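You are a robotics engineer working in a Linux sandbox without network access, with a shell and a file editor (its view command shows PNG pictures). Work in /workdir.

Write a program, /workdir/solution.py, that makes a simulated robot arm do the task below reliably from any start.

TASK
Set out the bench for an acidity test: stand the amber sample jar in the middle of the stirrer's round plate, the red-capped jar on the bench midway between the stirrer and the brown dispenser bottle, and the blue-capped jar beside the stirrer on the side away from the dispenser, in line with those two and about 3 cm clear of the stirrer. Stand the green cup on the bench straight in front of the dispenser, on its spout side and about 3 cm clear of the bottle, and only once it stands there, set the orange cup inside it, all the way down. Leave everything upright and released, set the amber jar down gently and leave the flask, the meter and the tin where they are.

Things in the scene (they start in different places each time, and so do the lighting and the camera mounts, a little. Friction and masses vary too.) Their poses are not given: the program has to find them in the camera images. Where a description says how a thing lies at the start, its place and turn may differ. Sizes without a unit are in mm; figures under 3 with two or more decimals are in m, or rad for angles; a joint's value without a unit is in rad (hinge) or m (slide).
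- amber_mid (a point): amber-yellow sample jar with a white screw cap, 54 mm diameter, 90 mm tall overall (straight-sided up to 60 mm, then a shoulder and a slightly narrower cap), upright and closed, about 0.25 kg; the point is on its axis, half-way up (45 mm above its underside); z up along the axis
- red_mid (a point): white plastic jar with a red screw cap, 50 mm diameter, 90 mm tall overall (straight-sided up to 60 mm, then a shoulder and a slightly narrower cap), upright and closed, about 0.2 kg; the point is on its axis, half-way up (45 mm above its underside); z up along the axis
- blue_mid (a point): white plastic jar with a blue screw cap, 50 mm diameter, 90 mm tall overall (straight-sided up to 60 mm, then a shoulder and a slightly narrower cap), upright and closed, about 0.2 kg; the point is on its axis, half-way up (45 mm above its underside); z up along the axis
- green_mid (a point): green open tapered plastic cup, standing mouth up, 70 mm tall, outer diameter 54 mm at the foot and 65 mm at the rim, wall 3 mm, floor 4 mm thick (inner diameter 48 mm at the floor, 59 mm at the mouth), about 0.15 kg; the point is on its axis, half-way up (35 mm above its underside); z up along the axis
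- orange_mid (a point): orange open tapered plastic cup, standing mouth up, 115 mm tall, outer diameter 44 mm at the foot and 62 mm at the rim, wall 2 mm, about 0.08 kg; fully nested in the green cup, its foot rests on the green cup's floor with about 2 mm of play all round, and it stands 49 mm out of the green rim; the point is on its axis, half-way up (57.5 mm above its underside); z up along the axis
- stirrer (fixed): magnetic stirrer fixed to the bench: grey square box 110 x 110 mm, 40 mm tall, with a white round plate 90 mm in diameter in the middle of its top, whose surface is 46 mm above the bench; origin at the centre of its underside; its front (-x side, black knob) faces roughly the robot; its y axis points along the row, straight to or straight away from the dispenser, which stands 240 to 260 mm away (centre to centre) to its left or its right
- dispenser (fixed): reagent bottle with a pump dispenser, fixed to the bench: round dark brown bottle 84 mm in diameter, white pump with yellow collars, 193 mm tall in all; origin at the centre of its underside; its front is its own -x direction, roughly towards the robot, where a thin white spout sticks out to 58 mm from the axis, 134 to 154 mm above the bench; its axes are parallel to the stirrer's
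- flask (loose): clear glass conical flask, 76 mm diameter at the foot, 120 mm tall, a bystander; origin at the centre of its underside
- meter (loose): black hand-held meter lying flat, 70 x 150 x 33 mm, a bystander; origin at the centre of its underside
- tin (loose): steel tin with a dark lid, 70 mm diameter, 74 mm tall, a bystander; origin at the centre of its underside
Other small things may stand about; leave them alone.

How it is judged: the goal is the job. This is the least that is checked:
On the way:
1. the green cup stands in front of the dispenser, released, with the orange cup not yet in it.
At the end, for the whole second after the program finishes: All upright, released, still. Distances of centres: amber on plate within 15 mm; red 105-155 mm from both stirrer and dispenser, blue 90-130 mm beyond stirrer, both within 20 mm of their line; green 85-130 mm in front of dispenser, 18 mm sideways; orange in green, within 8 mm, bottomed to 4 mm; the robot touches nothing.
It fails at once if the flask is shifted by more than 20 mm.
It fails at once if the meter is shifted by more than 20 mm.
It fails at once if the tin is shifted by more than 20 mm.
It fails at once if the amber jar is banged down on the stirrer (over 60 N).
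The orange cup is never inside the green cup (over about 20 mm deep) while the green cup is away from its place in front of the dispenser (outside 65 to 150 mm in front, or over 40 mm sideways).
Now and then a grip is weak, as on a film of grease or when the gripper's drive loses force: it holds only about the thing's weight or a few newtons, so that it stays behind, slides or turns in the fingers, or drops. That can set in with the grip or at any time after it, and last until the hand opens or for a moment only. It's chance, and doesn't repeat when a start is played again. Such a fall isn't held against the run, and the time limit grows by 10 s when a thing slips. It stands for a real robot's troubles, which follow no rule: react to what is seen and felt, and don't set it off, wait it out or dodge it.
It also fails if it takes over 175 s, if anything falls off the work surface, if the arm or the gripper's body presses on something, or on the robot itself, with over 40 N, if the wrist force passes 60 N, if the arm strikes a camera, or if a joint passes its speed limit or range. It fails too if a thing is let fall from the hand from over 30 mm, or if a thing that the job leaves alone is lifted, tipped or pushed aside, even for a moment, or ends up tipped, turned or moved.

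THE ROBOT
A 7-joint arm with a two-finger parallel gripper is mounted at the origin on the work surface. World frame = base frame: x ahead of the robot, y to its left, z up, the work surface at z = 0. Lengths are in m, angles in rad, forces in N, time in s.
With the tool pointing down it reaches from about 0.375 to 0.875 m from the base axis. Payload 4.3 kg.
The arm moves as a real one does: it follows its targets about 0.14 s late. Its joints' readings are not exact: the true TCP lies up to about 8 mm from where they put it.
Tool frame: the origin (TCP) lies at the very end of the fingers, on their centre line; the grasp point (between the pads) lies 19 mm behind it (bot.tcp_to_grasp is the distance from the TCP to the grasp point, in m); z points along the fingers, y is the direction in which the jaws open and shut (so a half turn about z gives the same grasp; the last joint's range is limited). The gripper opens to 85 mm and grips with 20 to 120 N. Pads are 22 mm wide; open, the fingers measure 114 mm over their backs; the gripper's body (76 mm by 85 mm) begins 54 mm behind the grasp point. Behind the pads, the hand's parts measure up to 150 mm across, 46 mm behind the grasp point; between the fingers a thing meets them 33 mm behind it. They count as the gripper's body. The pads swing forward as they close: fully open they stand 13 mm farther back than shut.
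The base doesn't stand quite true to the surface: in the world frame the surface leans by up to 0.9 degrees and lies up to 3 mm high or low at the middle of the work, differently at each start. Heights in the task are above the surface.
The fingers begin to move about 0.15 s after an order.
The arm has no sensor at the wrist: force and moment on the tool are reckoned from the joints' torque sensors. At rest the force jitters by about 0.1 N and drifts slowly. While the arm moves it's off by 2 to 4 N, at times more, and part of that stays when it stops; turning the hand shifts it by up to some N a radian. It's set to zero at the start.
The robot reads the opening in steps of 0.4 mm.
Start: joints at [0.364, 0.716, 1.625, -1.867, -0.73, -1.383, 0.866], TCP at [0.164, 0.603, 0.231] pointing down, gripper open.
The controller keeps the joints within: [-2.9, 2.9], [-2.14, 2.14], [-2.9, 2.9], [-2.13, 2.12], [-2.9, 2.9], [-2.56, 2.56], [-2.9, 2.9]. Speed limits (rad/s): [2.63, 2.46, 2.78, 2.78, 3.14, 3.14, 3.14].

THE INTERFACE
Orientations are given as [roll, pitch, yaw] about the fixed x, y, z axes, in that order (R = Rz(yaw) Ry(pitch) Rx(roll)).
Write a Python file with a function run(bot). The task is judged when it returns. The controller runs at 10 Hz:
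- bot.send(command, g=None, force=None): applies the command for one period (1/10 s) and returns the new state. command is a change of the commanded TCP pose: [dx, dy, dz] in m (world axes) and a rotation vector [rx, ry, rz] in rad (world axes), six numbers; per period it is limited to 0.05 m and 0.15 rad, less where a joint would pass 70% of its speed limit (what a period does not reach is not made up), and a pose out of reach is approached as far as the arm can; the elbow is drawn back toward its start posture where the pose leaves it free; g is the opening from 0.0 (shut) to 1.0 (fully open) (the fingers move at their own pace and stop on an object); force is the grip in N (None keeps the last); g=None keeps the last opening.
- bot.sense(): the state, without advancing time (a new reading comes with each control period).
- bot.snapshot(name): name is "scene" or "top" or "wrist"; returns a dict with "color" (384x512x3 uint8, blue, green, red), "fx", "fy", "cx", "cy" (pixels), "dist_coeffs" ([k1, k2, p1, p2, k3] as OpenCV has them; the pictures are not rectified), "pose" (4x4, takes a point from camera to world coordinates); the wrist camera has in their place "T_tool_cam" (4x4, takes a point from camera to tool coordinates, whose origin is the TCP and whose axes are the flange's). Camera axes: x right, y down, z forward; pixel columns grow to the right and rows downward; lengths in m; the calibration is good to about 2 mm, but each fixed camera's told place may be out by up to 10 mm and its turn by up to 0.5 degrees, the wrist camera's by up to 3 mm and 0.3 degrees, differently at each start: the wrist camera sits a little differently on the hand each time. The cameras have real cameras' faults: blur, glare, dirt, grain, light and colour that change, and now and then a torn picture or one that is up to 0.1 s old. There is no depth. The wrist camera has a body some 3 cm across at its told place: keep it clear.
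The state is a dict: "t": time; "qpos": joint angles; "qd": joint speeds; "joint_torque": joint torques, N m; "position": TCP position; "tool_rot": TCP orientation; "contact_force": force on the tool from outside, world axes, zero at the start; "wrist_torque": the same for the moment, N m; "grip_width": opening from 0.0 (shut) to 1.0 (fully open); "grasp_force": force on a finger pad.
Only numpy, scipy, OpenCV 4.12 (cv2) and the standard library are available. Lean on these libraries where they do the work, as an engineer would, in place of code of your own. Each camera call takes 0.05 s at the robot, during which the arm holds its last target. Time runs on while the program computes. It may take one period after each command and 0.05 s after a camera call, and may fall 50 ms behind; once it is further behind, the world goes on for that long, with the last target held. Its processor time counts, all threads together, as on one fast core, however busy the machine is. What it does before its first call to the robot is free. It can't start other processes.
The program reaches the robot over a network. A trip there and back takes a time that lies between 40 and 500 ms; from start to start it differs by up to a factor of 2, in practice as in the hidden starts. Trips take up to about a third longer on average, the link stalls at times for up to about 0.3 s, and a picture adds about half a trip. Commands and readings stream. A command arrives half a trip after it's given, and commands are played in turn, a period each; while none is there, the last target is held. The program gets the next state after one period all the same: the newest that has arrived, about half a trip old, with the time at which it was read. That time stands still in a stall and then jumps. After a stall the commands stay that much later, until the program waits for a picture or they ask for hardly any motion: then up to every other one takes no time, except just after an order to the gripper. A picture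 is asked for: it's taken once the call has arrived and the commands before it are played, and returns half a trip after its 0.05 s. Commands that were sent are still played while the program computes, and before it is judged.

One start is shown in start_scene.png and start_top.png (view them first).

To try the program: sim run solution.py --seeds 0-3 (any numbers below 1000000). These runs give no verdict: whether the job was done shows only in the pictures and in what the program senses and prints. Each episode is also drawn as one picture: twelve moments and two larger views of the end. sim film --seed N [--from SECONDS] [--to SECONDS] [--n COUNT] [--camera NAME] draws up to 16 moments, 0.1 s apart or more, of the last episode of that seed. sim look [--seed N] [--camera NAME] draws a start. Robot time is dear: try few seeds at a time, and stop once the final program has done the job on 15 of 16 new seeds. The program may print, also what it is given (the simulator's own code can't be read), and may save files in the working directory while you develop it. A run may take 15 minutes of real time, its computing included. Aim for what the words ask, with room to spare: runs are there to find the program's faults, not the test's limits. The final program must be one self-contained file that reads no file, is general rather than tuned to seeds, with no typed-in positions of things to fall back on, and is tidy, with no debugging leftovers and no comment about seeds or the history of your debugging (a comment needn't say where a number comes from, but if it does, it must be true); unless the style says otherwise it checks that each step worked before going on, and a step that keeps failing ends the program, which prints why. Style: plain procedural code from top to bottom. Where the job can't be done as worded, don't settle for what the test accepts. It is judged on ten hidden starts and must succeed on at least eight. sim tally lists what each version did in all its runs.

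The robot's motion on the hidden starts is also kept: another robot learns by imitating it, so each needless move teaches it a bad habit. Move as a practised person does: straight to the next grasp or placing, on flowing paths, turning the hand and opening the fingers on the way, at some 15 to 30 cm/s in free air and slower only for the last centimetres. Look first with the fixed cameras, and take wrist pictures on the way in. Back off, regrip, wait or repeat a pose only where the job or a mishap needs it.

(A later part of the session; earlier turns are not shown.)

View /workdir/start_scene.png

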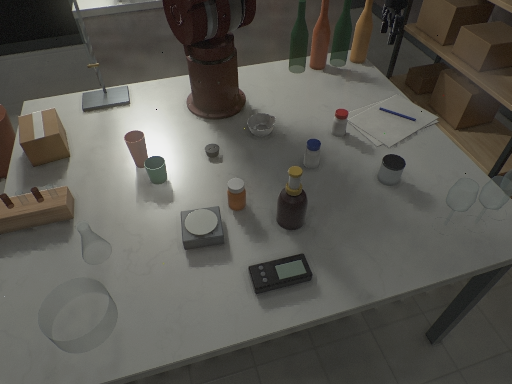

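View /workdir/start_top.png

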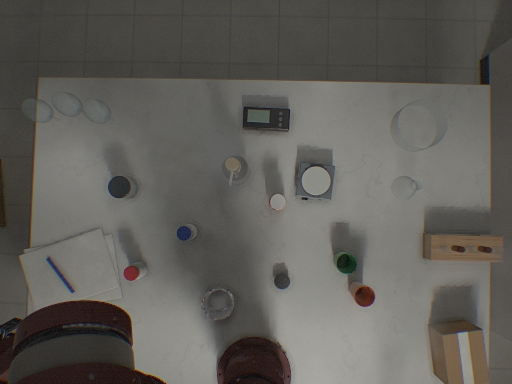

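```bash
cd /workdir && sed -n 1,380p solution.py
```

```bash
cd /workdir && sed -n 380,730p solution.py
```

```bash
cd /workdir && sed -n 730,1100p solution.py; cat dev/wrap.py dev/drop.py dev/ed.py
```

```text
"""Set out the bench for an acidity test.

The fixed cameras give a first map of the bench. Each thing is then picked from above and set down
by touch, with a wrist picture on the way in to each grasp and each placing. A thing that slips out
of the hand is looked for, stood up again if it fell over, and picked anew.

A hand pose is [x, y, z, yaw, tilt] of the TCP. The wrist camera sits on the side that yaw points
to, and a positive tilt leans the top of the hand to that side. A thing's pose is its foot (the
centre of its underside) and its turn (a rotation matrix whose last column is its axis).
"""
import functools
import itertools

import cv2
import numpy as np
from scipy import ndimage
from scipy.optimize import least_squares
from scipy.spatial.transform import Rotation

cv2.setNumThreads(1)

# ---------------------------------------------------------------- the things
LOOSE = ("amber", "red", "blue", "green", "orange")
HEIGHT = {"amber": .090, "red": .090, "blue": .090, "green": .070, "orange": .115}
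FOOT_WIDTH = {"amber": .054, "red": .050, "blue": .050, "green": .054, "orange": .044}
WIDTH = {"amber": .054, "red": .050, "blue": .050, "green": .065, "orange": .062}
PLATE_HEIGHT = .046
CUP_FLOOR = .004
BLUE_BEYOND = .055 + .030 + .025      # half the stirrer, the gap, half the jar
GREEN_AHEAD = .042 + .030 + .0325     # half the bottle, the gap, half the cup

# How far the fingertips reach below the top of a standing thing.
GRIP_DEPTH = {"amber": .045, "red": .045, "blue": .045, "green": .030, "orange": .030}
# The green cup is held with the hand leaning back, which keeps hand and camera off the dispenser.
GRIP_TILT = {"green": np.radians(-8)}
# How far from its foot a lying thing is gripped.
LYING_GRIP = {"amber": .056, "red": .056, "blue": .056, "green": .048, "orange": .092}

# The room each thing takes, as upright cylinders: (ahead, along the row, radius, bottom, top).
BULK = {
    **{name: [(0, 0, WIDTH[name] / 2, 0, HEIGHT[name])] for name in LOOSE},
    "tin": [(0, 0, .035, 0, .074)],
    "flask": [(0, 0, .038, 0, .040), (0, 0, .030, .040, .080), (0, 0, .020, .080, .120)],
    "stirrer": [(0, 0, .056, 0, .046)] + [(a, b, .022, 0, .040) for a in (-.04, .04) for b in (-.04, .04)],
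    "dispenser": [(0, 0, .042, 0, .115), (0, 0, .024, .115, .193),
                  (.035, 0, .008, .134, .154), (.052, 0, .006, .134, .154)],
}

# ---------------------------------------------------------------- how they look
HUES = {"red": (357, 13), "orange": (18, 13), "amber": (25, 14), "yellow": (52, 16),    # middle, spread in degrees
        "green": (125, 45), "blue": (226, 22), "colour": (0, 1e4)}
# For the fixed cameras, level rings round a thing's axis: (feature, height, inner radius, outer radius, weight).
LOOKS = {
    "dispenser": [("yellow", .193, 0, .018, .8), ("yellow", .193, .024, .034, -.4),
                  ("light", .080, .026, .040, -.3), ("light", .080, .046, .056, .3),
                  ("edge", .193, .014, .020, .3)],
    "stirrer": [("light", .046, 0, .042, 1), ("light", .046, .047, .056, -1),
                ("colour", .046, 0, .050, -1), ("edge", .046, .042, .048, .6)],
    "blue": [("blue", .088, 0, .021, 1), ("blue", .088, .027, .036, -.8)],
    "green": [("green", .070, 0, .031, .7), ("green", .070, .036, .046, -.4),
              ("green", 0, 0, .025, .4), ("green", 0, .030, .040, -.2)],
    "red": [("red", .088, 0, .021, 1), ("red", .088, .027, .036, -.8), ("colour", .020, 0, .020, -.2)],
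    "orange": [("orange", .115, 0, .030, .7), ("orange", .115, .034, .044, -.4), ("orange", .055, 0, .025, .3),
               ("orange", 0, 0, .020, .2), ("orange", 0, .026, .036, -.2)],
    "amber": [("amber", 0, 0, .025, .5), ("amber", .030, .036, .050, -.8), ("amber", .055, .020, .028, .6),
              ("colour", .090, 0, .020, -.6), ("edge", .090, .021, .027, .6)],
    "tin": [("light", .074, 0, .033, -.3), ("light", .074, .038, .046, .3),
            ("colour", .074, 0, .040, -1), ("edge", .074, .032, .038, .8)],
    "flask": [("faint edge", .004, .034, .041, 1), ("faint edge", .120, .012, .018, .6),
              ("contrast", .020, 0, .045, -7)],
}
EDGE_LEVEL = {"edge": .08, "faint edge": .04}
CELL = .004
GRID = np.stack(np.meshgrid(np.arange(.2, .84, CELL), np.arange(-.6, .6, CELL), indexing="ij"), -1)

# Mixes of blue, green and red that fall off across an outline; a last entry of 1 accepts a rise too.
RED, BLUE, GREEN, ORANGE, YELLOW, WHITE, ANY = np.array(
    [[-.5, -.5, 1, 0], [1, -.5, -.5, 0], [-.5, 1, -.5, 0], [-1, 0, 1, 0], [-1, .5, .5, 0],
     [.33, .33, .33, 0], [1, 0, 0, 1]], np.float32)
# For outline fits, convex parts from the top down: (colour, [(height, radius), ...]).
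JAR_BODY = [(0, .025), (.060, .025), (.074, .018)]
COLLAR = (YELLOW, [(.120, .023), (.134, .023)])
PARTS = {
    "amber": [(ANY, [(.076, .0238), (.090, .0238)]), (ORANGE, [(0, .026), (.060, .0265), (.074, .020)])],
    "red": [(RED, [(.090, .022)]), (RED, [(.076, .022), (.090, .022)]), (ANY, JAR_BODY)],
    "blue": [(BLUE, [(.090, .022)]), (BLUE, [(.076, .022), (.090, .022)]), (ANY, JAR_BODY)],
    "green": [(GREEN, [(.070, .0325)]), (GREEN, [(0, .027), (.070, .0325)])],
    "orange": [(ORANGE, [(.115, .031)]), (ORANGE, [(0, .022), (.115, .031)])],
    "stirrer": [(WHITE, [(.046, .045)])],
    "dispenser": [(YELLOW, [(.186, .017), (.193, .017)]), COLLAR],
    "collar": [COLLAR],
}
COLOUR_HEIGHT = {"amber": .035, "red": .084, "blue": .084, "green": .040, "orange": .065}   # middle of the coloured part
FINGER_ROW = 220      # below this row of a wrist picture, dark pixels are taken for the hand

# ---------------------------------------------------------------- the robot
# The open hand, its wrist and its camera as cylinders in the tool frame: (x, y, z, radius, half height).
HAND = np.array([(0, side * y, z, radius, half) for side in (-1, 1)
                 for y, z, radius, half in ((.046, -.025, .014, .020), (.056, -.068, .020, .022))]
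                + [(0, 0, z, .041, .015) for z in (-.088, -.118, -.148)]
                + [(0, 0, -.230, .050, .065), (.070, -.005, -.143, .020, .020)])
WRIST_TO_TCP, SHOULDER_HEIGHT = .373, .365
# Near the base the elbow swings round: the wrist's distance from the shoulder, and the most joint 3 can then be.
ELBOW_SWING = ([.33, .372, .443, .50, .545, .58, .60], [-.8, -.4, 0, .4, .8, 1.2, 1.6])
YAW_RANGE = (-1.5, 2.)      # about the bearing from the base; keeps the last joint in its range
PERIOD = .1
OPENING = .085
GRIP_FORCE, FIRM = 20, 11      # the grip ordered, and the least pad force that counts as a grip
CRUISE, VERTICAL, BRAKING = .27, .16, .4
TURN_RATE, TILT_RATE, ELBOW_RATE = 1.1, .6, 1.25
BLEND = np.array([1, 3, 4, 3, 1]) / 12
MOST_MADE_UP = np.array([.008, .008, .008, .04, .04, .04])      # lost motion made up per period
UP = np.array([0, 0, 1, 0, 0])
UPRIGHT = np.eye(3)
ATTEMPTS = 5


class StepFailed(Exception):
    """A step did not work; the hand is empty and the step may be tried again."""


class Blocked(StepFailed):
    """A step may work once other things have been moved."""


class JobFailed(Exception):
    """The job cannot go on."""


# ---------------------------------------------------------------- pictures
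def tool_pose(state):
    pose = np.eye(4)
    pose[:3, :3] = Rotation.from_euler("xyz", state["tool_rot"]).as_matrix()
    pose[:3, 3] = state["position"]
    return pose


def make_view(shot, state):
    """A rectified picture, balanced so that the bench is white, with its projection from the world."""
    tool = tool_pose(state)
    pose = shot["pose"] if "pose" in shot else tool @ shot["T_tool_cam"]
    lens = np.array([[shot["fx"], 0, shot["cx"]], [0, shot["fy"], shot["cy"]], [0, 0, 1]])
    image = cv2.undistort(shot["color"], lens, np.asarray(shot["dist_coeffs"])).astype(np.float32)
    pixels = image[::6, ::6].reshape(-1, 3) + 1
    pixels = pixels[pixels.mean(1) >= np.median(pixels.mean(1))]
    white = np.median(pixels / pixels.mean(1, keepdims=True), 0) * np.median(pixels.mean(1))
    image = cv2.GaussianBlur(cv2.transform(image, np.diag(1 / white)), (0, 0), .8)
    hidden = np.zeros(image.shape[:2], np.uint8)
    if "T_tool_cam" in shot:
        hidden[FINGER_ROW:] = cv2.inRange(image[FINGER_ROW:], (0, 0, 0), (.3, .3, .3))
    return {"image": image, "hidden": hidden, "matrix": lens @ np.linalg.inv(pose)[:3], "eye": pose[:3, 3], "tool": tool}


def look(arm, camera):
    before = arm["bot"].sense()
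    shot = arm["bot"].snapshot(camera)
    state = dict(arm["bot"].sense())
    back = .05 / max(state["t"] - before["t"], .05)      # the picture is a little older than the reading
    state["position"] = state["position"] + back * (before["position"] - state["position"])
    return make_view(shot, state)


def project(view, points):
    pixels = points @ view["matrix"][:, :3].T + view["matrix"][:, 3]
    return pixels[..., :2] / pixels[..., 2:]


def back_project(view, pixel, z):
    point = np.linalg.solve(view["matrix"] @ [[1, 0, 0], [0, 1, 0], [0, 0, z], [0, 0, 1]], [*pixel, 1])
    return np.r_[point[:2] / point[2], z]


def feature_maps(view):
    hue, saturation, value = cv2.split(cv2.cvtColor(view["image"], cv2.COLOR_BGR2HSV))
    vivid = np.clip((saturation * value / (value + .1) - .04) / .2, 0, 1)
    hue = (hue / 2).astype(np.uint8)
    maps = {}
    for name, (middle, spread) in HUES.items():
        away = (np.arange(256) * 2 + 1 - middle + 180) % 360 - 180
        maps[name] = vivid * cv2.LUT(hue, np.exp(-.5 * (away / spread) ** 2).astype(np.float32))
    light = cv2.log(cv2.cvtColor(view["image"], cv2.COLOR_BGR2GRAY) + .1)
    maps["light"] = maps["edge"] = maps["faint edge"] = light
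    maps["contrast"] = np.clip(cv2.magnitude(cv2.Sobel(light, -1, 1, 0), cv2.Sobel(light, -1, 0, 1)) - .35, 0, 1)
    return maps


# ---------------------------------------------------------------- fitting outlines
def is_lying(turn):
    return turn[2, 2] < .5


def outline(view, name, foot, turn):
    """Points of the thing's outline in its own frame, with their outward normals in the picture and their colours."""
    angles = np.linspace(0, 2 * np.pi, 48, endpoint=False)
    circle = np.c_[np.cos(angles), np.sin(angles), np.zeros(48)]
    found, in_front = [], []
    top_first = (view["eye"] - foot) @ turn[:, 2] > .07
    for colour, profile in PARTS[name][::1 if top_first else -1]:
        if len(profile) == 1 and is_lying(turn):      # a top face seen edge on
            continue
        rings = np.vstack([radius * circle + [0, 0, z] for z, radius in profile])
        pixels = project(view, foot + rings @ turn.T).astype(np.float32)
        hull = cv2.convexHull(pixels, returnPoints=False)[:, 0]
        hull = np.r_[hull, hull[0]]
        along = np.r_[0, np.cumsum(np.linalg.norm(np.diff(pixels[hull], axis=0), axis=1))]
        even = np.linspace(0, along[-1], 64, endpoint=False)
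        points = np.stack([np.interp(even, along, column) for column in rings[hull].T], 1)
        border = project(view, foot + points @ turn.T)
        tangents = np.roll(border, -1, 0) - np.roll(border, 1, 0)
        normals = tangents[:, ::-1] * [1, -1] / np.linalg.norm(tangents, axis=1, keepdims=True)
        shown = [all(cv2.pointPolygonTest(other, tuple(at), True) < -2 for other in in_front) for at in border]
        found.append((points[shown], normals[shown], np.tile(colour, (sum(shown), 1))))
        in_front.append(pixels[hull])
    return [np.vstack(column) for column in zip(*found)]


def sample(image, pixels):
    return cv2.remap(image, pixels.astype(np.float32), None, cv2.INTER_LINEAR, borderMode=cv2.BORDER_REPLICATE)


def colour_fall(view, pixels, across, colours):
    """How much of each colour is lost from just inside to just outside the pixels."""
    change = sample(view["image"], pixels - across) - sample(view["image"], pixels + across)
    fall = np.einsum("ijk,jk->ij", change, colours[:, :3])
    return np.where(colours[:, 3], np.abs(fall), fall)


def shifts_within(x, y, step=.002):
    axes = [np.arange(-round(reach / step), round(reach / step) + 1) * step for reach in (x, y, 0)]
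    return np.stack(np.meshgrid(*axes), -1).reshape(-1, 3)


def search_outline(view, name, foot, turn, shifts):
    """The shifted foot whose outline lies best on edges, and its score."""
    points, normals, colours = outline(view, name, foot, turn)
    pixels = project(view, foot + shifts[:, None] + points @ turn.T)
    shown = sample(view["hidden"], pixels + 2.5 * normals) == 0
    scores = (shown * np.tanh(colour_fall(view, pixels, 2.5 * normals, colours) / .25)).mean(1)
    return foot + shifts[scores.argmax()], scores.max()


def fit_outline(view, name, foot, turn, z_doubt, hinge=np.zeros(3)):
    """Refine a pose, turning only about hinge. Returns foot, turn and the share of the outline found."""
    z_guess = foot[2]

    def moved(change):
        return foot + change[:3] / 1000, Rotation.from_rotvec(hinge * change[3] / 50).as_matrix() @ turn

    def misfit(change):
        new_foot, new_turn = moved(change)
        across = ((project(view, new_foot + points @ new_turn.T) - edges) * normals).sum(1)
        return np.r_[across, .5 * (new_foot[2] - z_guess) / z_doubt, .01 * change]

    def loss(squares):
        """Cauchy loss on the edges, plain squares on the priors."""
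        robust = np.arange(len(squares)) < len(points)
        slope = 1 / (1 + squares * robust)
        return np.array([np.where(robust, np.log1p(squares), squares), slope, -robust.astype(float) * slope ** 2])

    for reach in (5, 3, 2.5):
        points, normals, colours = outline(view, name, foot, turn)
        count = len(points)
        pixels = project(view, foot + points @ turn.T)
        offsets = np.arange(-reach, reach + .01, .25)
        fall = colour_fall(view, pixels + offsets[:, None, None] * normals, normals, colours)
        strength, at = fall.max(0), fall.argmax(0)
        weights = np.clip(fall - .6 * strength, 1e-9, None)
        edges = pixels + (offsets @ weights / weights.sum(0))[:, None] * normals
        clear = ((at > 0) & (at < len(offsets) - 1) & (strength > max(.025, .2 * np.percentile(strength, 80)))
                 & (sample(view["hidden"], (edges + 3 * normals)[None])[0] == 0))
        points, normals, edges = points[clear], normals[clear], edges[clear]
        result = least_squares(misfit, np.zeros(4), loss=loss, f_scale=.7, ftol=1e-3, max_nfev=15)
        foot, turn = moved(result.x)
    return foot, turn, np.sum(np.abs(result.fun[:len(points)]) < 1.2) / count


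def find_standing(view, name, guess, reach, z_doubt):
    """The foot of a thing standing within reach of the guess, and the share of its outline found."""
    start, _ = search_outline(view, name, guess, UPRIGHT, shifts_within(reach, reach))
    foot, _, support = fit_outline(view, name, start, UPRIGHT, z_doubt)
    return foot, support


# ---------------------------------------------------------------- the first look
@functools.cache
def ring_kernels(inner, outer):
    """A ring's mean, and the two filters that answer to edges running along it."""
    size = int(outer / CELL) + 1
    x, y = np.mgrid[-size:size + 1, -size:size + 1]
    radius, angle = np.hypot(x, y), 2 * np.arctan2(y, x)
    ring = np.clip(outer / CELL - radius + .5, 0, 1)
    if inner:
        ring *= np.clip(radius - inner / CELL + .5, 0, 1)
    return [(ring * wave / ring.sum()).astype(np.float32) for wave in (1, np.cos(angle), np.sin(angle))]


def likeness(view, maps, name):
    """For each cell of GRID, how much the picture looks as if the thing stood there."""
    total = 0
    for feature, z, inner, outer, weight in LOOKS[name]:
        to_bench = np.array([[0, CELL, GRID[0, 0, 0]], [CELL, 0, GRID[0, 0, 1]], [0, 0, z], [0, 0, 1]])
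        plan = cv2.warpPerspective(maps[feature], view["matrix"] @ to_bench, GRID.shape[1::-1],
                                   flags=cv2.INTER_LINEAR | cv2.WARP_INVERSE_MAP, borderMode=cv2.BORDER_REPLICATE)
        ring, cosine, sine = ring_kernels(inner, outer)
        if feature in EDGE_LEVEL:
            gx, gy = cv2.Sobel(plan, -1, 0, 1), cv2.Sobel(plan, -1, 1, 0)
            power = gx * gx + gy * gy + EDGE_LEVEL[feature] ** 2
            total += weight * (cv2.filter2D((gx * gx - gy * gy) / power, -1, cosine)
                               + cv2.filter2D(2 * gx * gy / power, -1, sine))
        else:
            total += weight * cv2.filter2D(plan, -1, ring)
    return total


def peak(scores):
    return np.unravel_index(np.argmax(scores), scores.shape)


def find_all(views, maps):
    """Where everything stands as the top camera has it, and how sure that is."""
    above, aslant = ({name: likeness(views[camera], maps[camera], name) for name in LOOKS} for camera in ("top", "scene"))
    slack, agreement = 9, 0       # the two cameras may disagree by this many cells
    for name in ("red", "blue", "green", "orange", "stirrer", "dispenser"):
        i, j = peak(above[name] + ndimage.maximum_filter(aslant[name], 2 * slack - 1))
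        agreement += np.pad(aslant[name], slack)[i:i + 2 * slack + 1, j:j + 2 * slack + 1]
    shift = slack - np.array(peak(agreement))
    free = np.linalg.norm(GRID, axis=2) > .36
    places, sureness = {}, {}
    for label in [*LOOKS, "flask 2"]:      # glass is hard to see, so its two likeliest places are both avoided
        name = label.split()[0]
        scores = above[name] + np.roll(ndimage.maximum_filter(aslant[name], 3), shift, (0, 1))
        cell = peak(np.where(free, scores, -np.inf))
        free &= np.linalg.norm(GRID - GRID[cell], axis=2) > .065
        places[label], sureness[label] = GRID[cell], scores[cell]
        if name in PARTS:
            foot, support = find_standing(views["top"], name, np.r_[GRID[cell], 0], .010, 1e-4)
            if support > .5:
                places[label] = foot[:2]
    return places, sureness


def survey(arm):
    """The first map of the bench."""
    for _ in range(ATTEMPTS):
        views = {camera: look(arm, camera) for camera in ("top", "scene")}
        maps = {camera: feature_maps(view) for camera, view in views.items()}
        places, sureness = find_all(views, maps)
        unsure = [name for name in (*LOOSE, "stirrer", "dispenser") if sureness[name] < .35]
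        if abs(np.linalg.norm(places["stirrer"] - places["dispenser"]) - .25) > .02:
            unsure.append("the row")
        if not unsure:
            return {"surveyed": places, "first maps": maps, "measured": {}, "lying": {},
                    "shifts": [], "heights": [], "done": set()}
    raise JobFailed(f"the fixed cameras cannot make out {', '.join(unsure)}")


# ---------------------------------------------------------------- the map
def regress(samples, xy):
    """Value and standard error at xy of a nearly flat field sampled as (xy, value, standard error)."""
    if not samples:
        return 0., .006
    at, values, errors = (np.array(column) for column in zip(*samples))
    at = np.vstack([at, xy]) - at.mean(0)
    apart = np.linalg.norm(at[:, None] - at, axis=2)
    kernel = .015 ** 2 + .010 ** 2 * at @ at.T + .001 ** 2 * np.exp(-.5 * (apart / .2) ** 2)
    weights = np.linalg.solve(kernel[:-1, :-1] + np.diag(errors ** 2), kernel[-1, :-1])
    return weights @ values, np.sqrt(kernel[-1, -1] - weights @ kernel[-1, :-1])


def on_bench(world, xy):
    return np.r_[xy, regress(world["heights"], xy)[0]]


def place_of(world, name):
    """A thing's foot: as the wrist camera measured it, else the survey corrected by what was measured."""
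    if name in world["measured"]:
        return world["measured"][name]
    xy = world["surveyed"][name]
    return on_bench(world, xy + regress(world["shifts"], xy)[0])
```

```text


def note_place(world, name, foot):
    if name not in world["measured"]:
        xy = world["surveyed"][name]
        world["shifts"].append((xy, foot[:2] - xy, .002))
    world["measured"][name] = foot


def row_axes(world):
    """Unit vectors from the dispenser to the stirrer, and out of their fronts."""
    along = world["surveyed"]["stirrer"] - world["surveyed"]["dispenser"]
    along /= np.linalg.norm(along)
    across = np.array([-along[1], along[0]])
    return along, -across * np.sign(across @ world["surveyed"]["dispenser"])


def spot_for(world, name):
    """Where a thing's foot belongs."""
    stirrer, dispenser = place_of(world, "stirrer")[:2], place_of(world, "dispenser")[:2]
    along, ahead = row_axes(world)
    if name == "amber":
        return on_bench(world, stirrer) + [0, 0, PLATE_HEIGHT]
    if name == "red":
        return on_bench(world, (stirrer + dispenser) / 2)
    if name == "blue":
        return on_bench(world, stirrer + BLUE_BEYOND * along)
    if name == "orange" and "green" in world["done"]:
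        return place_of(world, "green") + [0, 0, CUP_FLOOR]
    return on_bench(world, dispenser + GREEN_AHEAD * ahead)


def in_place(world, name):
    error = place_of(world, name) - spot_for(world, name)
    sideways, height = (.007, .004) if name == "orange" else (.010, .008)
    return np.linalg.norm(error[:2]) < sideways and abs(error[2]) < height


def obstacles(world, but=None, only=None):
    """The known things as upright cylinders: (x, y, z, radius, half height)."""
    along, ahead = row_axes(world)
    rows = []
    for label in only or world["surveyed"]:
        if label == but:
            continue
        foot = place_of(world, label)
        if label in world["lying"]:
            rows += [(*(foot + share * HEIGHT[label] * world["lying"][label][:, 2]), WIDTH[label] / 2, WIDTH[label] / 2)
                     for share in (.2, .5, .8)]
        else:
            rows += [(*(foot[:2] + a * ahead + b * along), foot[2] + (z0 + z1) / 2, radius, (z1 - z0) / 2)
                     for a, b, radius, z0, z1 in BULK[label.split()[0]]]
    return np.array(rows)


# ---------------------------------------------------------------- planning
def hand_turn(poses):
    poses = np.asarray(poses, float)
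    return Rotation.from_euler("ZYX", np.stack([poses[..., 3], poses[..., 4], np.full(poses.shape[:-1], np.pi)], -1))


def hand_pose(held, foot, yaw):
    """The hand pose that puts the held thing's foot at the given point."""
    pose = np.r_[0, 0, 0, yaw, held["tilt"]]
    pose[:3] = foot - hand_turn(pose).apply(held["foot"])
    return pose


def bearing(point):
    return np.arctan2(point[1], point[0])


def wrist_of(poses):
    return poses[..., :3] - hand_turn(poses).apply([0, 0, WRIST_TO_TCP])


def hand_with(held):
    """HAND with the held thing, drawn longer in case it slides down."""
    if held is None:
        return HAND
    name = held["name"]
    return np.vstack([HAND, [*(held["foot"] + held["turn"][:, 2] * (HEIGHT[name] / 2 - .005)),
                             WIDTH[name] / 2, HEIGHT[name] / 2 + .005]])


def clearance(poses, parts, things):
    """For each pose, the least gap between the hand's parts and the things."""
    flat = poses.reshape(-1, 5)
    centres = flat[:, None, :3] + np.einsum("nij,kj->nki", hand_turn(flat).as_matrix(), parts[:, :3])
    centres, parts, things = (array.astype(np.float32) for array in (centres, parts, things))
    dx, dy, dz = (centres[:, :, None, i] - things[:, i] for i in range(3))
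    gaps = np.maximum(np.sqrt(dx * dx + dy * dy) - parts[:, 3:4] - things[:, 3],
                      np.abs(dz) - parts[:, 4:5] - things[:, 4])
    return gaps.min((1, 2)).reshape(poses.shape[:-1])


def room_above(poses, parts, things, rise):
    """For each pose, the least gap on the way straight down to it."""
    return clearance(np.array(poses)[:, None] + np.linspace(0, rise, 5)[:, None] * UP, parts, things).min(1)


def choose_yaw(arm, world, held, foot):
    """The yaw that leaves the hand room at this place with the least turning."""
    now, out = arm["pose"][3], bearing(foot)
    yaws = out + np.r_[np.clip(now - out, *YAW_RANGE), np.linspace(*YAW_RANGE, 29)]
    room = room_above([hand_pose(held, foot, yaw) for yaw in yaws], HAND, obstacles(world, but=held["name"]), .09)
    cost = (np.clip(.030 - room, 0, None) / .008) ** 2 + np.abs(yaws - now) + .5 * np.abs(yaws - out)
    return yaws[cost.argmin()]


def choose_route(start, goal, parts, things):
    """The shortest, lowest arc between two poses that keeps clear of the things and of the base."""
    share = (1 - np.cos(np.linspace(0, np.pi, 28)))[:, None] / 2
    arch = np.sin(np.pi * share)
    chord = goal - start
    side = np.r_[-chord[1], chord[0], 0, 0, 0]
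    routes = np.array([start + share * chord + bow * arch * side + lift * np.sqrt(arch) * UP
                       for bow in (0, -.1, .1, -.2, .2, -.3, .3) for lift in (0, .025, .05, .08, .11, .15)])
    pieces = np.linalg.norm(np.gradient(routes[..., :3], axis=1), axis=2)
    room = clearance(routes, parts, things)
    cramped = np.clip(.42 - np.linalg.norm(routes[..., :2], axis=2), 0, None)
    toll = 1 + 2 * routes[..., 2] + (np.clip(.030 - room, 0, None) / .010) ** 2 + 100 * (room < .008) + (cramped / .03) ** 2
    return routes[np.argmin((pieces * toll).sum(1))]


def choose_order(world, start):
    """The order with the least empty travel in which each spot is free when its turn comes."""
    source = {name: place_of(world, name)[:2] for name in LOOSE}
    target = {name: spot_for(world, name)[:2] for name in LOOSE}

    def cost(order):
        total, at = .3 * (order[0] != "amber"), start      # amber first shows the bench's height at the row
        for i, name in enumerate(order):
            total += np.linalg.norm(source[name] - at)
            at = target[name]
            total += sum(100 * max(0, .09 - np.linalg.norm(source[other] - at)) for other in order[i + 1:])
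        return total

    return min((order for order in itertools.permutations(LOOSE) if order.index("green") < order.index("orange")), key=cost)


# ---------------------------------------------------------------- moving
def step(arm, pose, grip=None):
    """Command a pose for one period, and make up half of any motion the arm still owes."""
    change = np.r_[pose[:3] - arm["pose"][:3], (hand_turn(pose) * hand_turn(arm["pose"]).inv()).as_rotvec()]
    extra = np.clip(arm["owed"] / 2, -MOST_MADE_UP, MOST_MADE_UP)
    arm.update(pose=pose.copy(), speed=pose - arm["pose"], owed=arm["owed"] - extra)
    return arm["bot"].send(change + extra, g=grip, force=None if grip is None else GRIP_FORCE)


def hold(arm, periods, grip=None):
    for i in range(periods):
        state = step(arm, arm["pose"], None if i else grip)
    return state


def brake(arm):
    """Come to a stop while rising, so that empty fingers stay off what they have lost."""
    speed = arm["speed"] * [1, 1, 0, 1, 1]
    for share, rise in ((.7, .010), (.4, .012), (.15, .006)):
        step(arm, arm["pose"] + share * speed + rise * UP)


def shortfall(arm):
    """The commanded pose less the measured one, as a shift and a rotation vector."""
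    state = arm["bot"].sense()
    turn = hand_turn(arm["pose"]) * Rotation.from_euler("xyz", state["tool_rot"]).inv()
    return np.r_[arm["pose"][:3] - state["position"], turn.as_rotvec()]


def make_up_shortfall(arm, tolerance):
    """If the arm has come to rest off its pose (the controller drops motion it can't reach), bring it there."""
    for _ in range(4):
        for _ in range(3):
            error = shortfall(arm)
            if np.linalg.norm(error[:2]) < tolerance and abs(error[2]) < .009 and np.linalg.norm(error[3:]) < .025:
                return
            print("   shortfall", np.round(error * 1e3, 1))
            hold(arm, 1)
        arm["owed"] = shortfall(arm)
        print("   owed", np.round(arm["owed"] * 1e3, 1))
        if np.all(np.abs(arm["owed"]) < MOST_MADE_UP):
            return
        hold(arm, 4 + int(np.max(np.abs(arm["owed"]) / MOST_MADE_UP)))
    raise JobFailed("the arm does not reach the pose it is sent to")


def move(arm, legs, stop=None):
    """Follow (pose, speed) legs with rounded corners. Returns False if stop(state) cut the move short."""
    poses = np.array([arm["pose"]] + [pose for pose, _ in legs])
    change = np.diff(poses, axis=0)
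    span = np.linalg.norm(wrist_of(poses) - [0, 0, SHOULDER_HEIGHT], axis=1)
    elbow = np.minimum(np.interp(span, *ELBOW_SWING), arm["bot"].sense()["qpos"][2] + .5)
    times = np.max([np.linalg.norm(change[:, :3], axis=1) / [speed for _, speed in legs],
                    np.abs(change[:, 3]) / TURN_RATE + np.abs(change[:, 4]) / TILT_RATE,
                    -np.diff(elbow) / ELBOW_RATE], axis=0)
    times = np.r_[0, np.cumsum(times + 1e-6)]
    pad = len(BLEND) - 1
    clock = np.arange(1 - pad, np.ceil(times[-1] / PERIOD) + pad + 1) * PERIOD
    for pose in np.stack([np.convolve(np.interp(clock, times, column), BLEND, "valid") for column in poses.T], 1):
        state = step(arm, pose)
        if stop and stop(state):
            return False
    return True


def raised(arm):
    """The pose straight above the present one at which the fingers are clear of what they last gripped."""
    return arm["pose"] + max(0, arm["clear"] - arm["pose"][2]) * UP


def is_empty(held, state):
    return state["grip_width"] * OPENING < FOOT_WIDTH[held["name"]] - .012


def check_held(arm, world, held):
    """If the hand has lost its thing, note where and stop."""
    state = arm["bot"].sense()
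    if is_empty(held, state):
        world["measured"][held["name"]] = on_bench(world, state["position"][:2])
        brake(arm)
        raise StepFailed("it slipped out of the hand")


def travel(arm, world, goal, held=None):
    """Rise, sweep to the goal and come to rest there for a picture."""
    start = raised(arm)
    route = choose_route(start, goal, hand_with(held), obstacles(world, but=held and held["name"]))
    pieces = np.linalg.norm(np.diff(route[:, :3], axis=0), axis=1)
    speeds = np.clip(np.sqrt(2 * BRAKING * (np.cumsum(pieces[::-1])[::-1] - pieces / 2)), .03, CRUISE)
    arm["clear"] = 0
    if move(arm, [(start, VERTICAL), *zip(route[1:], speeds)], held and functools.partial(is_empty, held)):
        hold(arm, 1)
    if held:
        check_held(arm, world, held)


def reach_down(arm, grasp):
    """Bring the open fingers down round a thing."""
    drop = arm["pose"][2] - grasp[2]
    rest = arm["bot"].sense()["contact_force"][2]
    arm["clear"] = arm["pose"][2] - .020
    if not move(arm, [(grasp + (drop - .022) * UP, VERTICAL), (grasp + .012 * UP, VERTICAL), (grasp, .06)],
                lambda state: state["contact_force"][2] - rest > 12):
        step(arm, arm["pose"] + .025 * UP)
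        raise StepFailed("the hand struck something on the way down")


def await_grip(arm, name):
    """Wait for the closing fingers to grip; a grip that feels weak is taken anew. Returns the state."""
    for _ in range(3):
        widths = []
        while len(widths) < 6 or widths[-3] - widths[-1] > .001:
            state = hold(arm, 1)
            widths.append(state["grip_width"] * OPENING)
            if state["grasp_force"] > FIRM:
                break
        print("   grip", round(state["t"], 1), round(state["grip_width"] * 85, 1), round(state["grasp_force"], 1), np.round(shortfall(arm) * 1e3, 1))
        if not FOOT_WIDTH[name] - .012 < widths[-1] < WIDTH[name] + .006:
            raise StepFailed("the fingers did not close on it")
        if state["grasp_force"] > FIRM:
            arm["owed"] = shortfall(arm) * [1, 1, 0, 1, 1, 1]
            return state
        print(f"{name}: the grip feels weak, taking it anew")
        hold(arm, 4, grip=1)
        hold(arm, 1, grip=0)
    raise StepFailed("the grip stays weak")


def lower(arm, world, held, down, early, late):
    """Lower the held thing to the pose down, creeping from early above it to late below it until it touches.

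    Returns how it ended ("touch", "slide" in the fingers, or "air") and how far above that pose.
    """
    check_held(arm, world, held)
    gap = arm["pose"][2] - down[2]
    early = min(early, gap)
    first = arm["bot"].sense()
    lifts = [first["contact_force"][2]] * 4

    def ending(state):
        creeping = state["position"][2] < down[2] + early + .001
        if lifts[-1] - np.median(lifts[-6:-1]) > (3 if creeping else 6):
            return "touch"
        return "slide" if (first["grip_width"] - state["grip_width"]) * OPENING > .0018 else "air"

    def stop(state):
        lifts.append(state["contact_force"][2])
        return ending(state) != "air"

    heights = np.minimum([max(gap - .010, early + .010), early + .008, early, -late], gap)
    speeds = [.08, .12, .04, np.clip(early, .003, .0045)]
    move(arm, [(down + height * UP, speed) for height, speed in zip(heights, speeds)], stop)
    state = arm["bot"].sense()
    print("   lower", round(state["t"], 1), ending(state), np.round((state["position"] - down[:3]) * 1e3, 1), "early", round(early * 1e3, 1), np.round(np.array(lifts[-4:]) - lifts[-5], 1), "yaw", round(down[3], 2))
    check_held(arm, world, held)
    return ending(state), state["position"][2] - down[2]


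def ease_off(arm, grip=None):
    """Take back the motion that is still under way."""
    step(arm, arm["pose"] + (arm["bot"].sense()["position"][2] + .001 - arm["pose"][2]) * UP, grip)


def release(arm, held):
    """Take the load off, open the hand and return where the thing's foot should now be."""
    state = arm["bot"].sense()
    foot = (tool_pose(state) @ np.r_[held["foot"], 1])[:3]
    ease_off(arm, grip=1)
    arm["clear"] = foot[2] + HEIGHT[held["name"]] + .020
    for i in range(15):
        if hold(arm, 1)["grip_width"] * OPENING > WIDTH[held["name"]] + .005 and i:
            return foot
    raise JobFailed("the hand does not open")


# ---------------------------------------------------------------- picking and placing
def to_tool(tool, point):
    return tool[:3, :3].T @ (point - tool[:3, 3])


def from_tool(view, held):
    axes = view["tool"][:3, :3]
    return axes @ held["foot"] + view["tool"][:3, 3], axes @ held["turn"]


def sight(arm, name, guess, reach, z_doubt, enough=.4):
    """A standing thing's foot from the wrist camera, or None; a second picture is taken if the first fails."""
    for _ in range(2):
        view = look(arm, "wrist")
        foot, support = find_standing(view, name, guess, reach, z_doubt)
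        print("   sight", name, np.round(guess * 1e3), np.round((foot - guess) * 1e3, 1), round(support, 2))
        if support > enough:
            return foot
    return None


def pick(arm, world, name):
    """Grip a standing thing from above. Returns how it sits in the hand."""
    tilt = GRIP_TILT.get(name, 0)
    turn = hand_turn([0, 0, 0, 0, tilt]).inv().as_matrix()
    held = {"name": name, "tilt": tilt, "turn": turn, "foot": [0, 0, -GRIP_DEPTH[name]] - HEIGHT[name] * turn[:, 2]}
    guess = place_of(world, name)
    yaw = choose_yaw(arm, world, held, guess)
    travel(arm, world, hand_pose(held, guess, yaw) + (GRIP_DEPTH[name] + .035) * UP)
    foot = sight(arm, name, guess, .032, regress(world["heights"], guess[:2])[1] / 3, enough=.5)
    if foot is None:
        raise StepFailed("it is not standing where it was seen")
    make_up_shortfall(arm, .006)
    reach_down(arm, hand_pose(held, foot, yaw))
```

```text

    hold(arm, 1, grip=0)
    view = look(arm, "wrist")       # taken in the moment before the fingers begin to move
    close, support = find_standing(view, name, foot, .006, .010)
    print("   near", np.round((close - foot) * 1e3, 1), round(support, 2), "z", round(close[2] * 1e3, 1), "pred", np.round(np.array(regress(world["heights"], close[:2])) * 1e3, 1))
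    if support > .35 and abs(close[2] - foot[2]) < .008:
        foot = close
        if name not in world["measured"]:
            world["heights"].append((foot[:2], foot[2], .001))
    note_place(world, name, foot)
    held["foot"] = to_tool(tool_pose(await_grip(arm, name)), foot)
    arm["clear"] = foot[2] + HEIGHT[name] + .015
    return held


def check_hold(view, held):
    """Update where the thing sits across the hand. Returns how far it seems to have slid down."""
    name, jaws = held["name"], view["tool"][:3, 1]
    foot, turn = from_tool(view, held)
    points, normals, colours = outline(view, name, foot, turn)
    near = normals[:, 1] < -.3       # the side towards the camera, which the hand never covers
    shifts = np.array([side * jaws - [0, 0, slide]
                       for side in np.arange(-.005, .0051, .001) for slide in np.arange(-.002, .04, .001)])
    pixels = project(view, foot + shifts[:, None] + points[near] @ turn.T)
    found = foot + shifts[np.tanh(colour_fall(view, pixels, 1.5 * normals[near], colours[near]) / .25).mean(1).argmax()]
    slide = foot[2] - found[2]
    if name == "orange":             # its foot hangs far below the pads, so a slight lean matters
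        fitted, _, support = fit_outline(view, name, found, turn, .0005, jaws)
        if support > .4:
            found = fitted
    print("   in hand", round(slide * 1e3, 1), np.round((found - foot) @ view["tool"][:3, :3] * 1e3, 1))
    held["foot"] = to_tool(view["tool"], np.r_[found[:2], foot[2]])
    return max(0, slide)


def check_target(view, world, name):
    """Measure what the held thing goes on, in or beside, if the picture shows it."""
    if name == "orange":
        guess = place_of(world, "green")
        foot, support = find_standing(view, "green", guess, .008, .0001)
        print("   green", np.round((foot - guess) * 1e3, 1), round(support, 2))
        if support > .35:
            note_place(world, "green", np.r_[foot[:2], guess[2]])
    elif name == "green":
        foot, support = find_standing(view, "collar", place_of(world, "dispenser"), .014, .0001)
        print("   collar", np.round((foot - place_of(world, "dispenser")) * 1e3, 1), round(support, 2))
        if support > .22:
            note_place(world, "dispenser", foot)
    else:
        guess = place_of(world, "stirrer")
        foot, support = find_standing(view, "stirrer", guess, .018, .010)
        print("   stirrer", np.round((foot - guess) * 1e3, 1), round(support, 2))
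        if support > .45:
            world["heights"].append((foot[:2], foot[2], .0015))
            note_place(world, "stirrer", foot)


def put(arm, world, held):
    """Carry the held thing to its spot, set it down by touch and check that it stands there."""
    name = held["name"]
    spot = spot_for(world, name)
    yaw = choose_yaw(arm, world, held, spot)
    # The hand waits high enough to clear the green cup, or the thing itself should it drop.
    rise = HEIGHT["green"] + .022 if name == "orange" else GRIP_DEPTH[name] + .017
    above = hand_pose(held, spot, yaw) + rise * UP
    travel(arm, world, above, held)
    for _ in range(ATTEMPTS):
        view = look(arm, "wrist")
        slide = check_hold(view, held)
        check_target(view, world, name)
        make_up_shortfall(arm, .003 if name == "orange" else .006)
        spot = spot_for(world, name)
        doubt = .001 + 1.5 * regress(world["heights"], spot[:2])[1]
        early = doubt + max(0, 1.25 * (slide - .0015))
        ending, height = lower(arm, world, held, hand_pose(held, spot, yaw), early, doubt + .010)
        if ending == "air" or ending == "touch" and height < early + (.004 if name == "orange" else .008):
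            break
        print(f"{name}: a {ending} was felt {height * 1000:.0f} mm above its spot, looking again")
        ease_off(arm)
        if ending == "touch":
            move(arm, [(arm["pose"] + .020 * UP, VERTICAL)])
        hold(arm, 2)
    else:
        raise JobFailed(f"{name} does not go down on its spot")

    felt = release(arm, held)
    foot = sight(arm, name, np.r_[felt[:2], spot[2]], .010, .003, enough=.35)
    if foot is None:
        world["measured"][name] = spot
        raise StepFailed("it is not seen standing after the release")
    if ending == "touch" and abs(felt[2] - foot[2]) < .002 and name in ("red", "blue", "green"):
        world["heights"].append((foot[:2], felt[2], .001))
    world["measured"][name] = foot
    print("   placed", name, np.round((foot - spot_for(world, name)) * 1e3, 1))
    if not in_place(world, name):
        raise StepFailed("it stands off its spot")


# ---------------------------------------------------------------- after a mishap
def colour_patches(view, world, name, old=None):
    """Middles of the patches of a thing's colour that nothing else accounts for, nearest the hand first."""
    mask = (feature_maps(view)[name] > .4).astype(np.uint8)
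    if old is not None:
        mask[cv2.dilate(old, np.ones((3, 3))) > .3] = 0
    if name in ("red", "orange", "amber"):
        angles = np.linspace(0, 2 * np.pi, 16)
        for x, y, z, radius, half in obstacles(world, but=name, only=("red", "orange", "amber", "dispenser")):
            rim = np.c_[x + (radius + .004) * np.cos(angles), y + (radius + .004) * np.sin(angles)]
            points = np.vstack([np.c_[rim, np.full(16, z + side * half)] for side in (-1, 1)])
            if (points @ view["matrix"][2, :3] + view["matrix"][2, 3]).min() > .02:
                cv2.fillConvexPoly(mask, cv2.convexHull(project(view, points).astype(np.int32)), 0)
    _, _, stats, middles = cv2.connectedComponentsWithStats(cv2.morphologyEx(mask, cv2.MORPH_OPEN, np.ones((3, 3))))
    patches = []
    for count, middle in zip(stats[1:, cv2.CC_STAT_AREA], middles[1:]):
        point = back_project(view, middle, .04)
        area = count * np.linalg.norm(back_project(view, middle + [1, 0], .04) - point) ** 2
        if 2e-4 < area < 150e-4 and .3 < np.linalg.norm(point[:2]) < .88:
            patches.append((np.linalg.norm(point[:2] - view["tool"][:2, 3]), middle))
    return [middle for _, middle in sorted(patches, key=lambda patch: patch[0])[:3]]


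def lying_turn(name, heading):
    slope = np.arctan((WIDTH[name] - FOOT_WIDTH[name]) / 2 / HEIGHT[name])
    return Rotation.from_euler("ZY", [heading, np.pi / 2 - slope]).as_matrix()


def recognise(view, world, name):
    """The foot and turn of a thing that stands or lies anywhere in a wrist picture, or None."""
    best = (0, None)
    expected = project(view, place_of(world, name) + [0, 0, COLOUR_HEIGHT[name]])
    for pixel in colour_patches(view, world, name) + [expected]:
        xy = back_project(view, pixel, .04)[:2]
        level = on_bench(world, xy)[2]
        if np.linalg.norm(xy - place_of(world, "stirrer")[:2]) < .055:
            level += PLATE_HEIGHT
        in_cup = name == "orange" and np.linalg.norm(xy - place_of(world, "green")[:2]) < .04
        lying = [(level + FOOT_WIDTH[name] / 2, lying_turn(name, heading)) for heading in np.radians(np.arange(0, 360, 15))]
        for poses, hinge in (([(level + in_cup * CUP_FLOOR, UPRIGHT)], np.zeros(3)), (lying, UPRIGHT[2])):
            tries = []
            for z, turn in poses:
                offset = COLOUR_HEIGHT[name] * turn[:, 2]
                foot = back_project(view, pixel, z + offset[2]) - offset
                tries.append((*search_outline(view, name, foot, turn, shifts_within(.018, .018, .003)), turn))
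            for foot, _, turn in sorted(tries, key=lambda t: -t[1])[:3]:
                foot, turn, support = fit_outline(view, name, foot, turn, .0005, hinge)
                score = support * search_outline(view, name, foot, turn, np.zeros((1, 3)))[1]
                if support > .35: print("   recognise", np.round(foot * 1e3), np.round(turn[:, 2], 2), round(support, 2), round(score, 2))
                if support > .55 and score > best[0]:
                    best = (score, (foot, turn))
        if best[1]:
            break
    return best[1]


def overlook(arm, world, xy):
    """A wrist picture from high above a point of the bench."""
    yaw = bearing(xy) + np.clip(arm["pose"][3] - bearing(xy), -1, 1)
    xy = xy * np.clip(np.linalg.norm(xy), .42, .82) / np.linalg.norm(xy)
    goal = np.r_[xy - .03 * np.array([np.cos(yaw), np.sin(yaw)]), .17, yaw, 0]
    if clearance(goal[None], HAND, obstacles(world))[0] < .03:
        goal[2] = .24
    travel(arm, world, goal)
    return look(arm, "wrist")


def search_views(arm, world, name):
    """Wrist pictures to look for a thing in: where it was last, then wherever a fixed camera sees its colour."""
    last = place_of(world, name)[:2]
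    arm["clear"] = max(arm["clear"], HEIGHT[name] + .035)
    if np.linalg.norm(arm["pose"][:2] - last) < .04 and abs(arm["pose"][4]) < .2:
        move(arm, [(raised(arm), VERTICAL)])
        hold(arm, 2)
        yield look(arm, "wrist")
    else:
        yield overlook(arm, world, last)
    for camera in ("scene", "top"):
        if camera == "top":
            yield overlook(arm, world, last)
            travel(arm, world, arm["home"])
        fixed = look(arm, camera)
        old = world["first maps"][camera][name] if name in world["measured"] else None
        for pixel in colour_patches(fixed, world, name, old):
            yield overlook(arm, world, back_project(fixed, pixel, .04)[:2])


def find_again(arm, world, name):
    """The foot and turn of a thing that has been lost, and the picture that shows it."""
    for view in search_views(arm, world, name):
        found = recognise(view, world, name)
        if found:
            world["measured"][name] = found[0]
            world["lying"].pop(name, None)
            if is_lying(found[1]):
                world["lying"][name] = found[1]
            return *found, view
    raise StepFailed("it is nowhere to be seen")


def reachable(pose):
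    """Whether the wrist is within reach, and not so far in behind the fingers that the arm straightens at it."""
    wrist = np.linalg.norm(wrist_of(pose)[:2])
    return max(.38, np.linalg.norm(pose[:2]) - .04) < wrist < .80 and YAW_RANGE[0] < pose[3] - bearing(pose) < YAW_RANGE[1]


def choose_lying_grip(world, name, foot, turn):
    """A grasp of a lying thing, and the hand's tilt for setting it down.

    Best is a hand leaning 45 degrees to the thing's top, which can stand it up by leaning as far the
    other way. Any other grasp only serves to lay it somewhere better.
    """
    axis = turn[:, 2]
    things = obstacles(world, but=name)
    grips = [(np.pi / 4, LYING_GRIP[name], True)] + [
        (lean, share * HEIGHT[name], False) for lean, share in ((0, .45), (0, .6), (0, .2), (-.5, .2), (.5, .65))]
    options = []
    for (lean, along, stands), side, laps in itertools.product(grips, (1, -1), (-1, 0, 1)):
        pose = np.r_[0, 0, 0, bearing(side * axis) + 2 * np.pi * laps, side * lean]
        pose[:3] = foot + along * axis + hand_turn(pose).apply([0, 0, .013])
        room = room_above([pose], HAND, things, .09)[0]
        if reachable(pose) and room > (.012 if stands else -.003):
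            cost = ((max(0, .015 - room) / .005) ** 2 + .1 * abs(pose[3] - bearing(pose))
                    + (-10 if stands else abs(lean) + abs(along / HEIGHT[name] - .45)))
            options.append((cost, pose, pose[4] - stands * side * np.arccos(axis[2])))
    if not options:
        raise Blocked("it lies where the hand cannot get at it")
    return min(options, key=lambda option: option[0])[1:]


def grip_lying(arm, world, name, foot, turn):
    """Grip a lying thing. Returns how it sits in the hand."""
    axis = turn[:, 2]
    grasp, tilt = choose_lying_grip(world, name, foot, turn)
    print("   grip lying", np.round(grasp, 3))
    travel(arm, world, grasp + .09 * UP)
    view = look(arm, "wrist")
    seen, _ = search_outline(view, name, foot, turn, shifts_within(.016, .016))
    seen, seen_turn, support = fit_outline(view, name, seen, turn, .0005, UPRIGHT[2])
    print("   lying again", np.round((seen - foot) * 1e3, 1), np.round(seen_turn[:, 2] - axis, 2), round(support, 2))
    if support < .3:
        raise StepFailed("it has rolled on")
    shift = np.r_[(seen + LYING_GRIP[name] * (seen_turn[:, 2] - axis) - foot)[:2], 0]
    grasp[:3] += shift
    make_up_shortfall(arm, .005)
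    reach_down(arm, grasp)
    back = hand_turn(grasp).inv()
    held = {"name": name, "foot": back.apply(foot + shift - grasp[:3]), "turn": back.as_matrix() @ turn, "tilt": tilt}
    hold(arm, 2, grip=0)
    await_grip(arm, name)
    arm["clear"] = grasp[2] + .08
    return held


def choose_free_pose(arm, world, held):
    """A pose nearby at which to stand the held thing down, or to lay it so that it can be stood up next."""
    name = held["name"]
    standing = not is_lying(hand_turn([0, 0, 0, 0, held["tilt"]]).as_matrix() @ held["turn"])
    poses = []
    for radius, angle in itertools.product((.48, .54, .60, .66), np.arange(-.7, .71, .14)):
        foot = on_bench(world, radius * np.array([np.cos(angle), np.sin(angle)]))
        foot[2] += 0 if standing else FOOT_WIDTH[name] / 2
        poses += [hand_pose(held, foot, angle + yaw) for yaw in (-1.45, -1.2, -.6, 0, .6, 1.2, 1.45, 1.65, 1.9)]
    if standing:
        poses = np.array([pose for pose in poses if reachable(pose)])
        leaning = poses
    else:
        side = np.sign(held["turn"][0, 2])
        poses = np.array([pose for pose in poses if reachable(np.r_[pose[:4], side * np.pi / 4])
                          and side * np.cos(pose[3] - bearing(pose)) > .15])
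        leaning = np.c_[poses[:, :4], np.full(len(poses), side * np.pi / 4)]
    things = obstacles(world, but=name)
    room = np.minimum(room_above(poses, hand_with(held), things, .09), room_above(leaning, HAND, things, .09))
    cost = ((np.clip(.045 - room, 0, None) / .010) ** 2 + 5 * np.linalg.norm(poses[:, :2] - arm["pose"][:2], axis=1)
            + .5 * np.abs(poses[:, 3] - arm["pose"][3]))
    return poses[cost.argmin()]


def turn_fallen(arm, world, name, foot, turn):
    """Stand a lying thing up on a free spot, or else lay it there facing so that this can be done next."""
    held = grip_lying(arm, world, name, foot, turn)
    down = choose_free_pose(arm, world, held)
    print("   free pose", np.round(down, 3))
    travel(arm, world, down + .05 * UP, held)
    make_up_shortfall(arm, .008)
    lower(arm, world, held, down, .006, .010)
    world["measured"][name] = release(arm, held)


def recover(arm, world, name):
    """Open the hand, find the thing and see to it that it stands. Returns the finished things it may have knocked."""
    lost_at = place_of(world, name)
    hold(arm, 1, grip=1)
    foot, turn, view = find_again(arm, world, name)
    knocked = []
    if is_lying(turn) or np.linalg.norm((foot - lost_at)[:2]) > .03 or name == "orange":
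        for other in world["done"]:
            place = place_of(world, other)
            if min(np.linalg.norm((place - point)[:2]) for point in (foot, lost_at)) < .13:
                seen, support = find_standing(view, other, place, .004, .001)
                if support < .4 or np.linalg.norm(seen - place) > .007:
                    knocked.append(other)
    for _ in range(ATTEMPTS):
        if not is_lying(turn):
            return knocked
        print(f"{name}: it has fallen over")
        turn_fallen(arm, world, name, foot, turn)
        foot, turn, _ = find_again(arm, world, name)
    raise StepFailed("it does not stay upright")


# ---------------------------------------------------------------- the job
def set_out(arm, world):
    """Bring each thing to its spot, starting afresh with it after a mishap."""
    todo = list(choose_order(world, arm["pose"][:2]))
    lost, failures = set(), dict.fromkeys(LOOSE, 0)
    while todo:
        name = todo[0]
        try:
            if name in lost:
                knocked = recover(arm, world, name)
                lost.remove(name)
                if in_place(world, name):
                    world["done"].add(todo.pop(0))
                if "orange" in world["done"] and "green" in knocked:
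                    knocked.remove("green")       # it is checked through the orange cup that stands in it
                world["done"] -= set(knocked)
                lost |= set(knocked)
                todo[:0] = knocked
            else:
                put(arm, world, pick(arm, world, name))
                world["done"].add(todo.pop(0))
        except StepFailed as why:
            print(f"{name}: {why}")
            lost.add(name)
            if isinstance(why, Blocked):
                todo.sort(key=lambda other: other == name or (name, other) == ("green", "orange"))
            failures[name] += 1
            if failures[name] == ATTEMPTS:
                raise JobFailed(f"{name} could not be set out in {ATTEMPTS} attempts") from why


def run(bot):
    state = bot.sense()
    pose = np.r_[state["position"], state["tool_rot"][2], 0]
    arm = {"bot": bot, "pose": pose, "home": pose, "speed": np.zeros(5), "owed": np.zeros(6), "clear": 0}
    try:
        set_out(arm, survey(arm))
    except JobFailed as why:
        print(f"Stopped: {why}.")
        return
    move(arm, [(raised(arm) + .020 * UP, VERTICAL)])
    print("The bench is set out.")
import pickle,time,traceback,os
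G={'__name__':'sol'}
exec(compile(open('/workdir/solution.py').read(),'solution.py','exec'),G)
class Spy:
    def __init__(s,b): s.b=b;s.log=[];s.tcp_to_grasp=b.tcp_to_grasp
    def send(s,c,g=None,force=None):
        r=s.b.send(c,g=g,force=force);s.log.append(('send',c,g,r));return r
    def sense(s): return s.b.sense()
    def snapshot(s,n):
        r=s.b.snapshot(n);s.log.append(('shot',n,r,s.b.sense()));return r
ct0=G['check_target']
def ct(view,world,name):
    if name=='orange':
        g=G['place_of'](world,'dispenser');f,su=G['find_standing'](view,'dispenser',g,.012,.0001)
        al,ah=G['row_axes'](world);d=(G['place_of'](world,'green')-f)[:2]
        print('   CHECK dispenser',((f-g)*1e3).round(1),round(su,2),'green ahead',round(d@ah*1e3,1),'side',round(d@al*1e3,1))
    return ct0(view,world,name)
G['check_target']=ct
def run(bot):
    s=Spy(bot)
    try: G['run'](s)
    except BaseException as e:
        print(traceback.format_exc()[-1200:]); raise
    finally:
        f='/workdir/data/r_%d.pkl'%(int(time.time()*1000)%10**8);print('LOG',f,s.log[-1][3]['t'])
        pickle.dump(s.log,open(f,'wb'))
import pickle,time,traceback,os
G={'__name__':'sol'}
exec(compile(open('/workdir/solution.py').read(),'solution.py','exec'),G)
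class Spy0:
    def __init__(s,b): s.b=b;s.log=[];s.tcp_to_grasp=b.tcp_to_grasp
    def send(s,c,g=None,force=None):
        r=s.b.send(c,g=g,force=force);s.log.append(('send',c,g,r));return r
    def sense(s): return s.b.sense()
    def snapshot(s,n):
        r=s.b.snapshot(n);s.log.append(('shot',n,r,s.b.sense()));return r
DROP={'amber':12,'red':11,'blue':13,'green':12,'orange':11}
class Spy(Spy0):
    count=None
    def send(s,c,g=None,force=None):
        if s.count is not None:
            s.count-=1
            if s.count==0: g=1;print('DROP at',s.b.sense()['t'],s.b.sense()['position'].round(3))
            if s.count==-1: g=0;s.count=None
        return Spy0.send(s,c,g,force)
put0=G['put']
def put(arm,world,held):
    if held['name'] in DROP: arm['bot'].count=DROP.pop(held['name'])
    return put0(arm,world,held)
G['put']=put
def run(bot):
    s=Spy(bot)
    try: G['run'](s)
    except BaseException as e:
        print(traceback.format_exc()[-1200:]); raise
    finally:
        f='/workdir/data/r_%d.pkl'%(int(time.time()*1000)%10**8);print('LOG',f,s.log[-1][3]['t'])
        pickle.dump(s.log,open(f,'wb'))
s=open('/workdir/solution.py').read()
def rep(a,b):
    global s
    assert s.count(a)==1,(s.count(a),a)
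    s=s.replace(a,b)
def between(a,b,new):
    global s
    i=s.index(a);j=s.index(b,i) if b else len(s)
    s=s[:i]+new+s[j:]
def done(): open('/workdir/solution.py','w').write(s)
```

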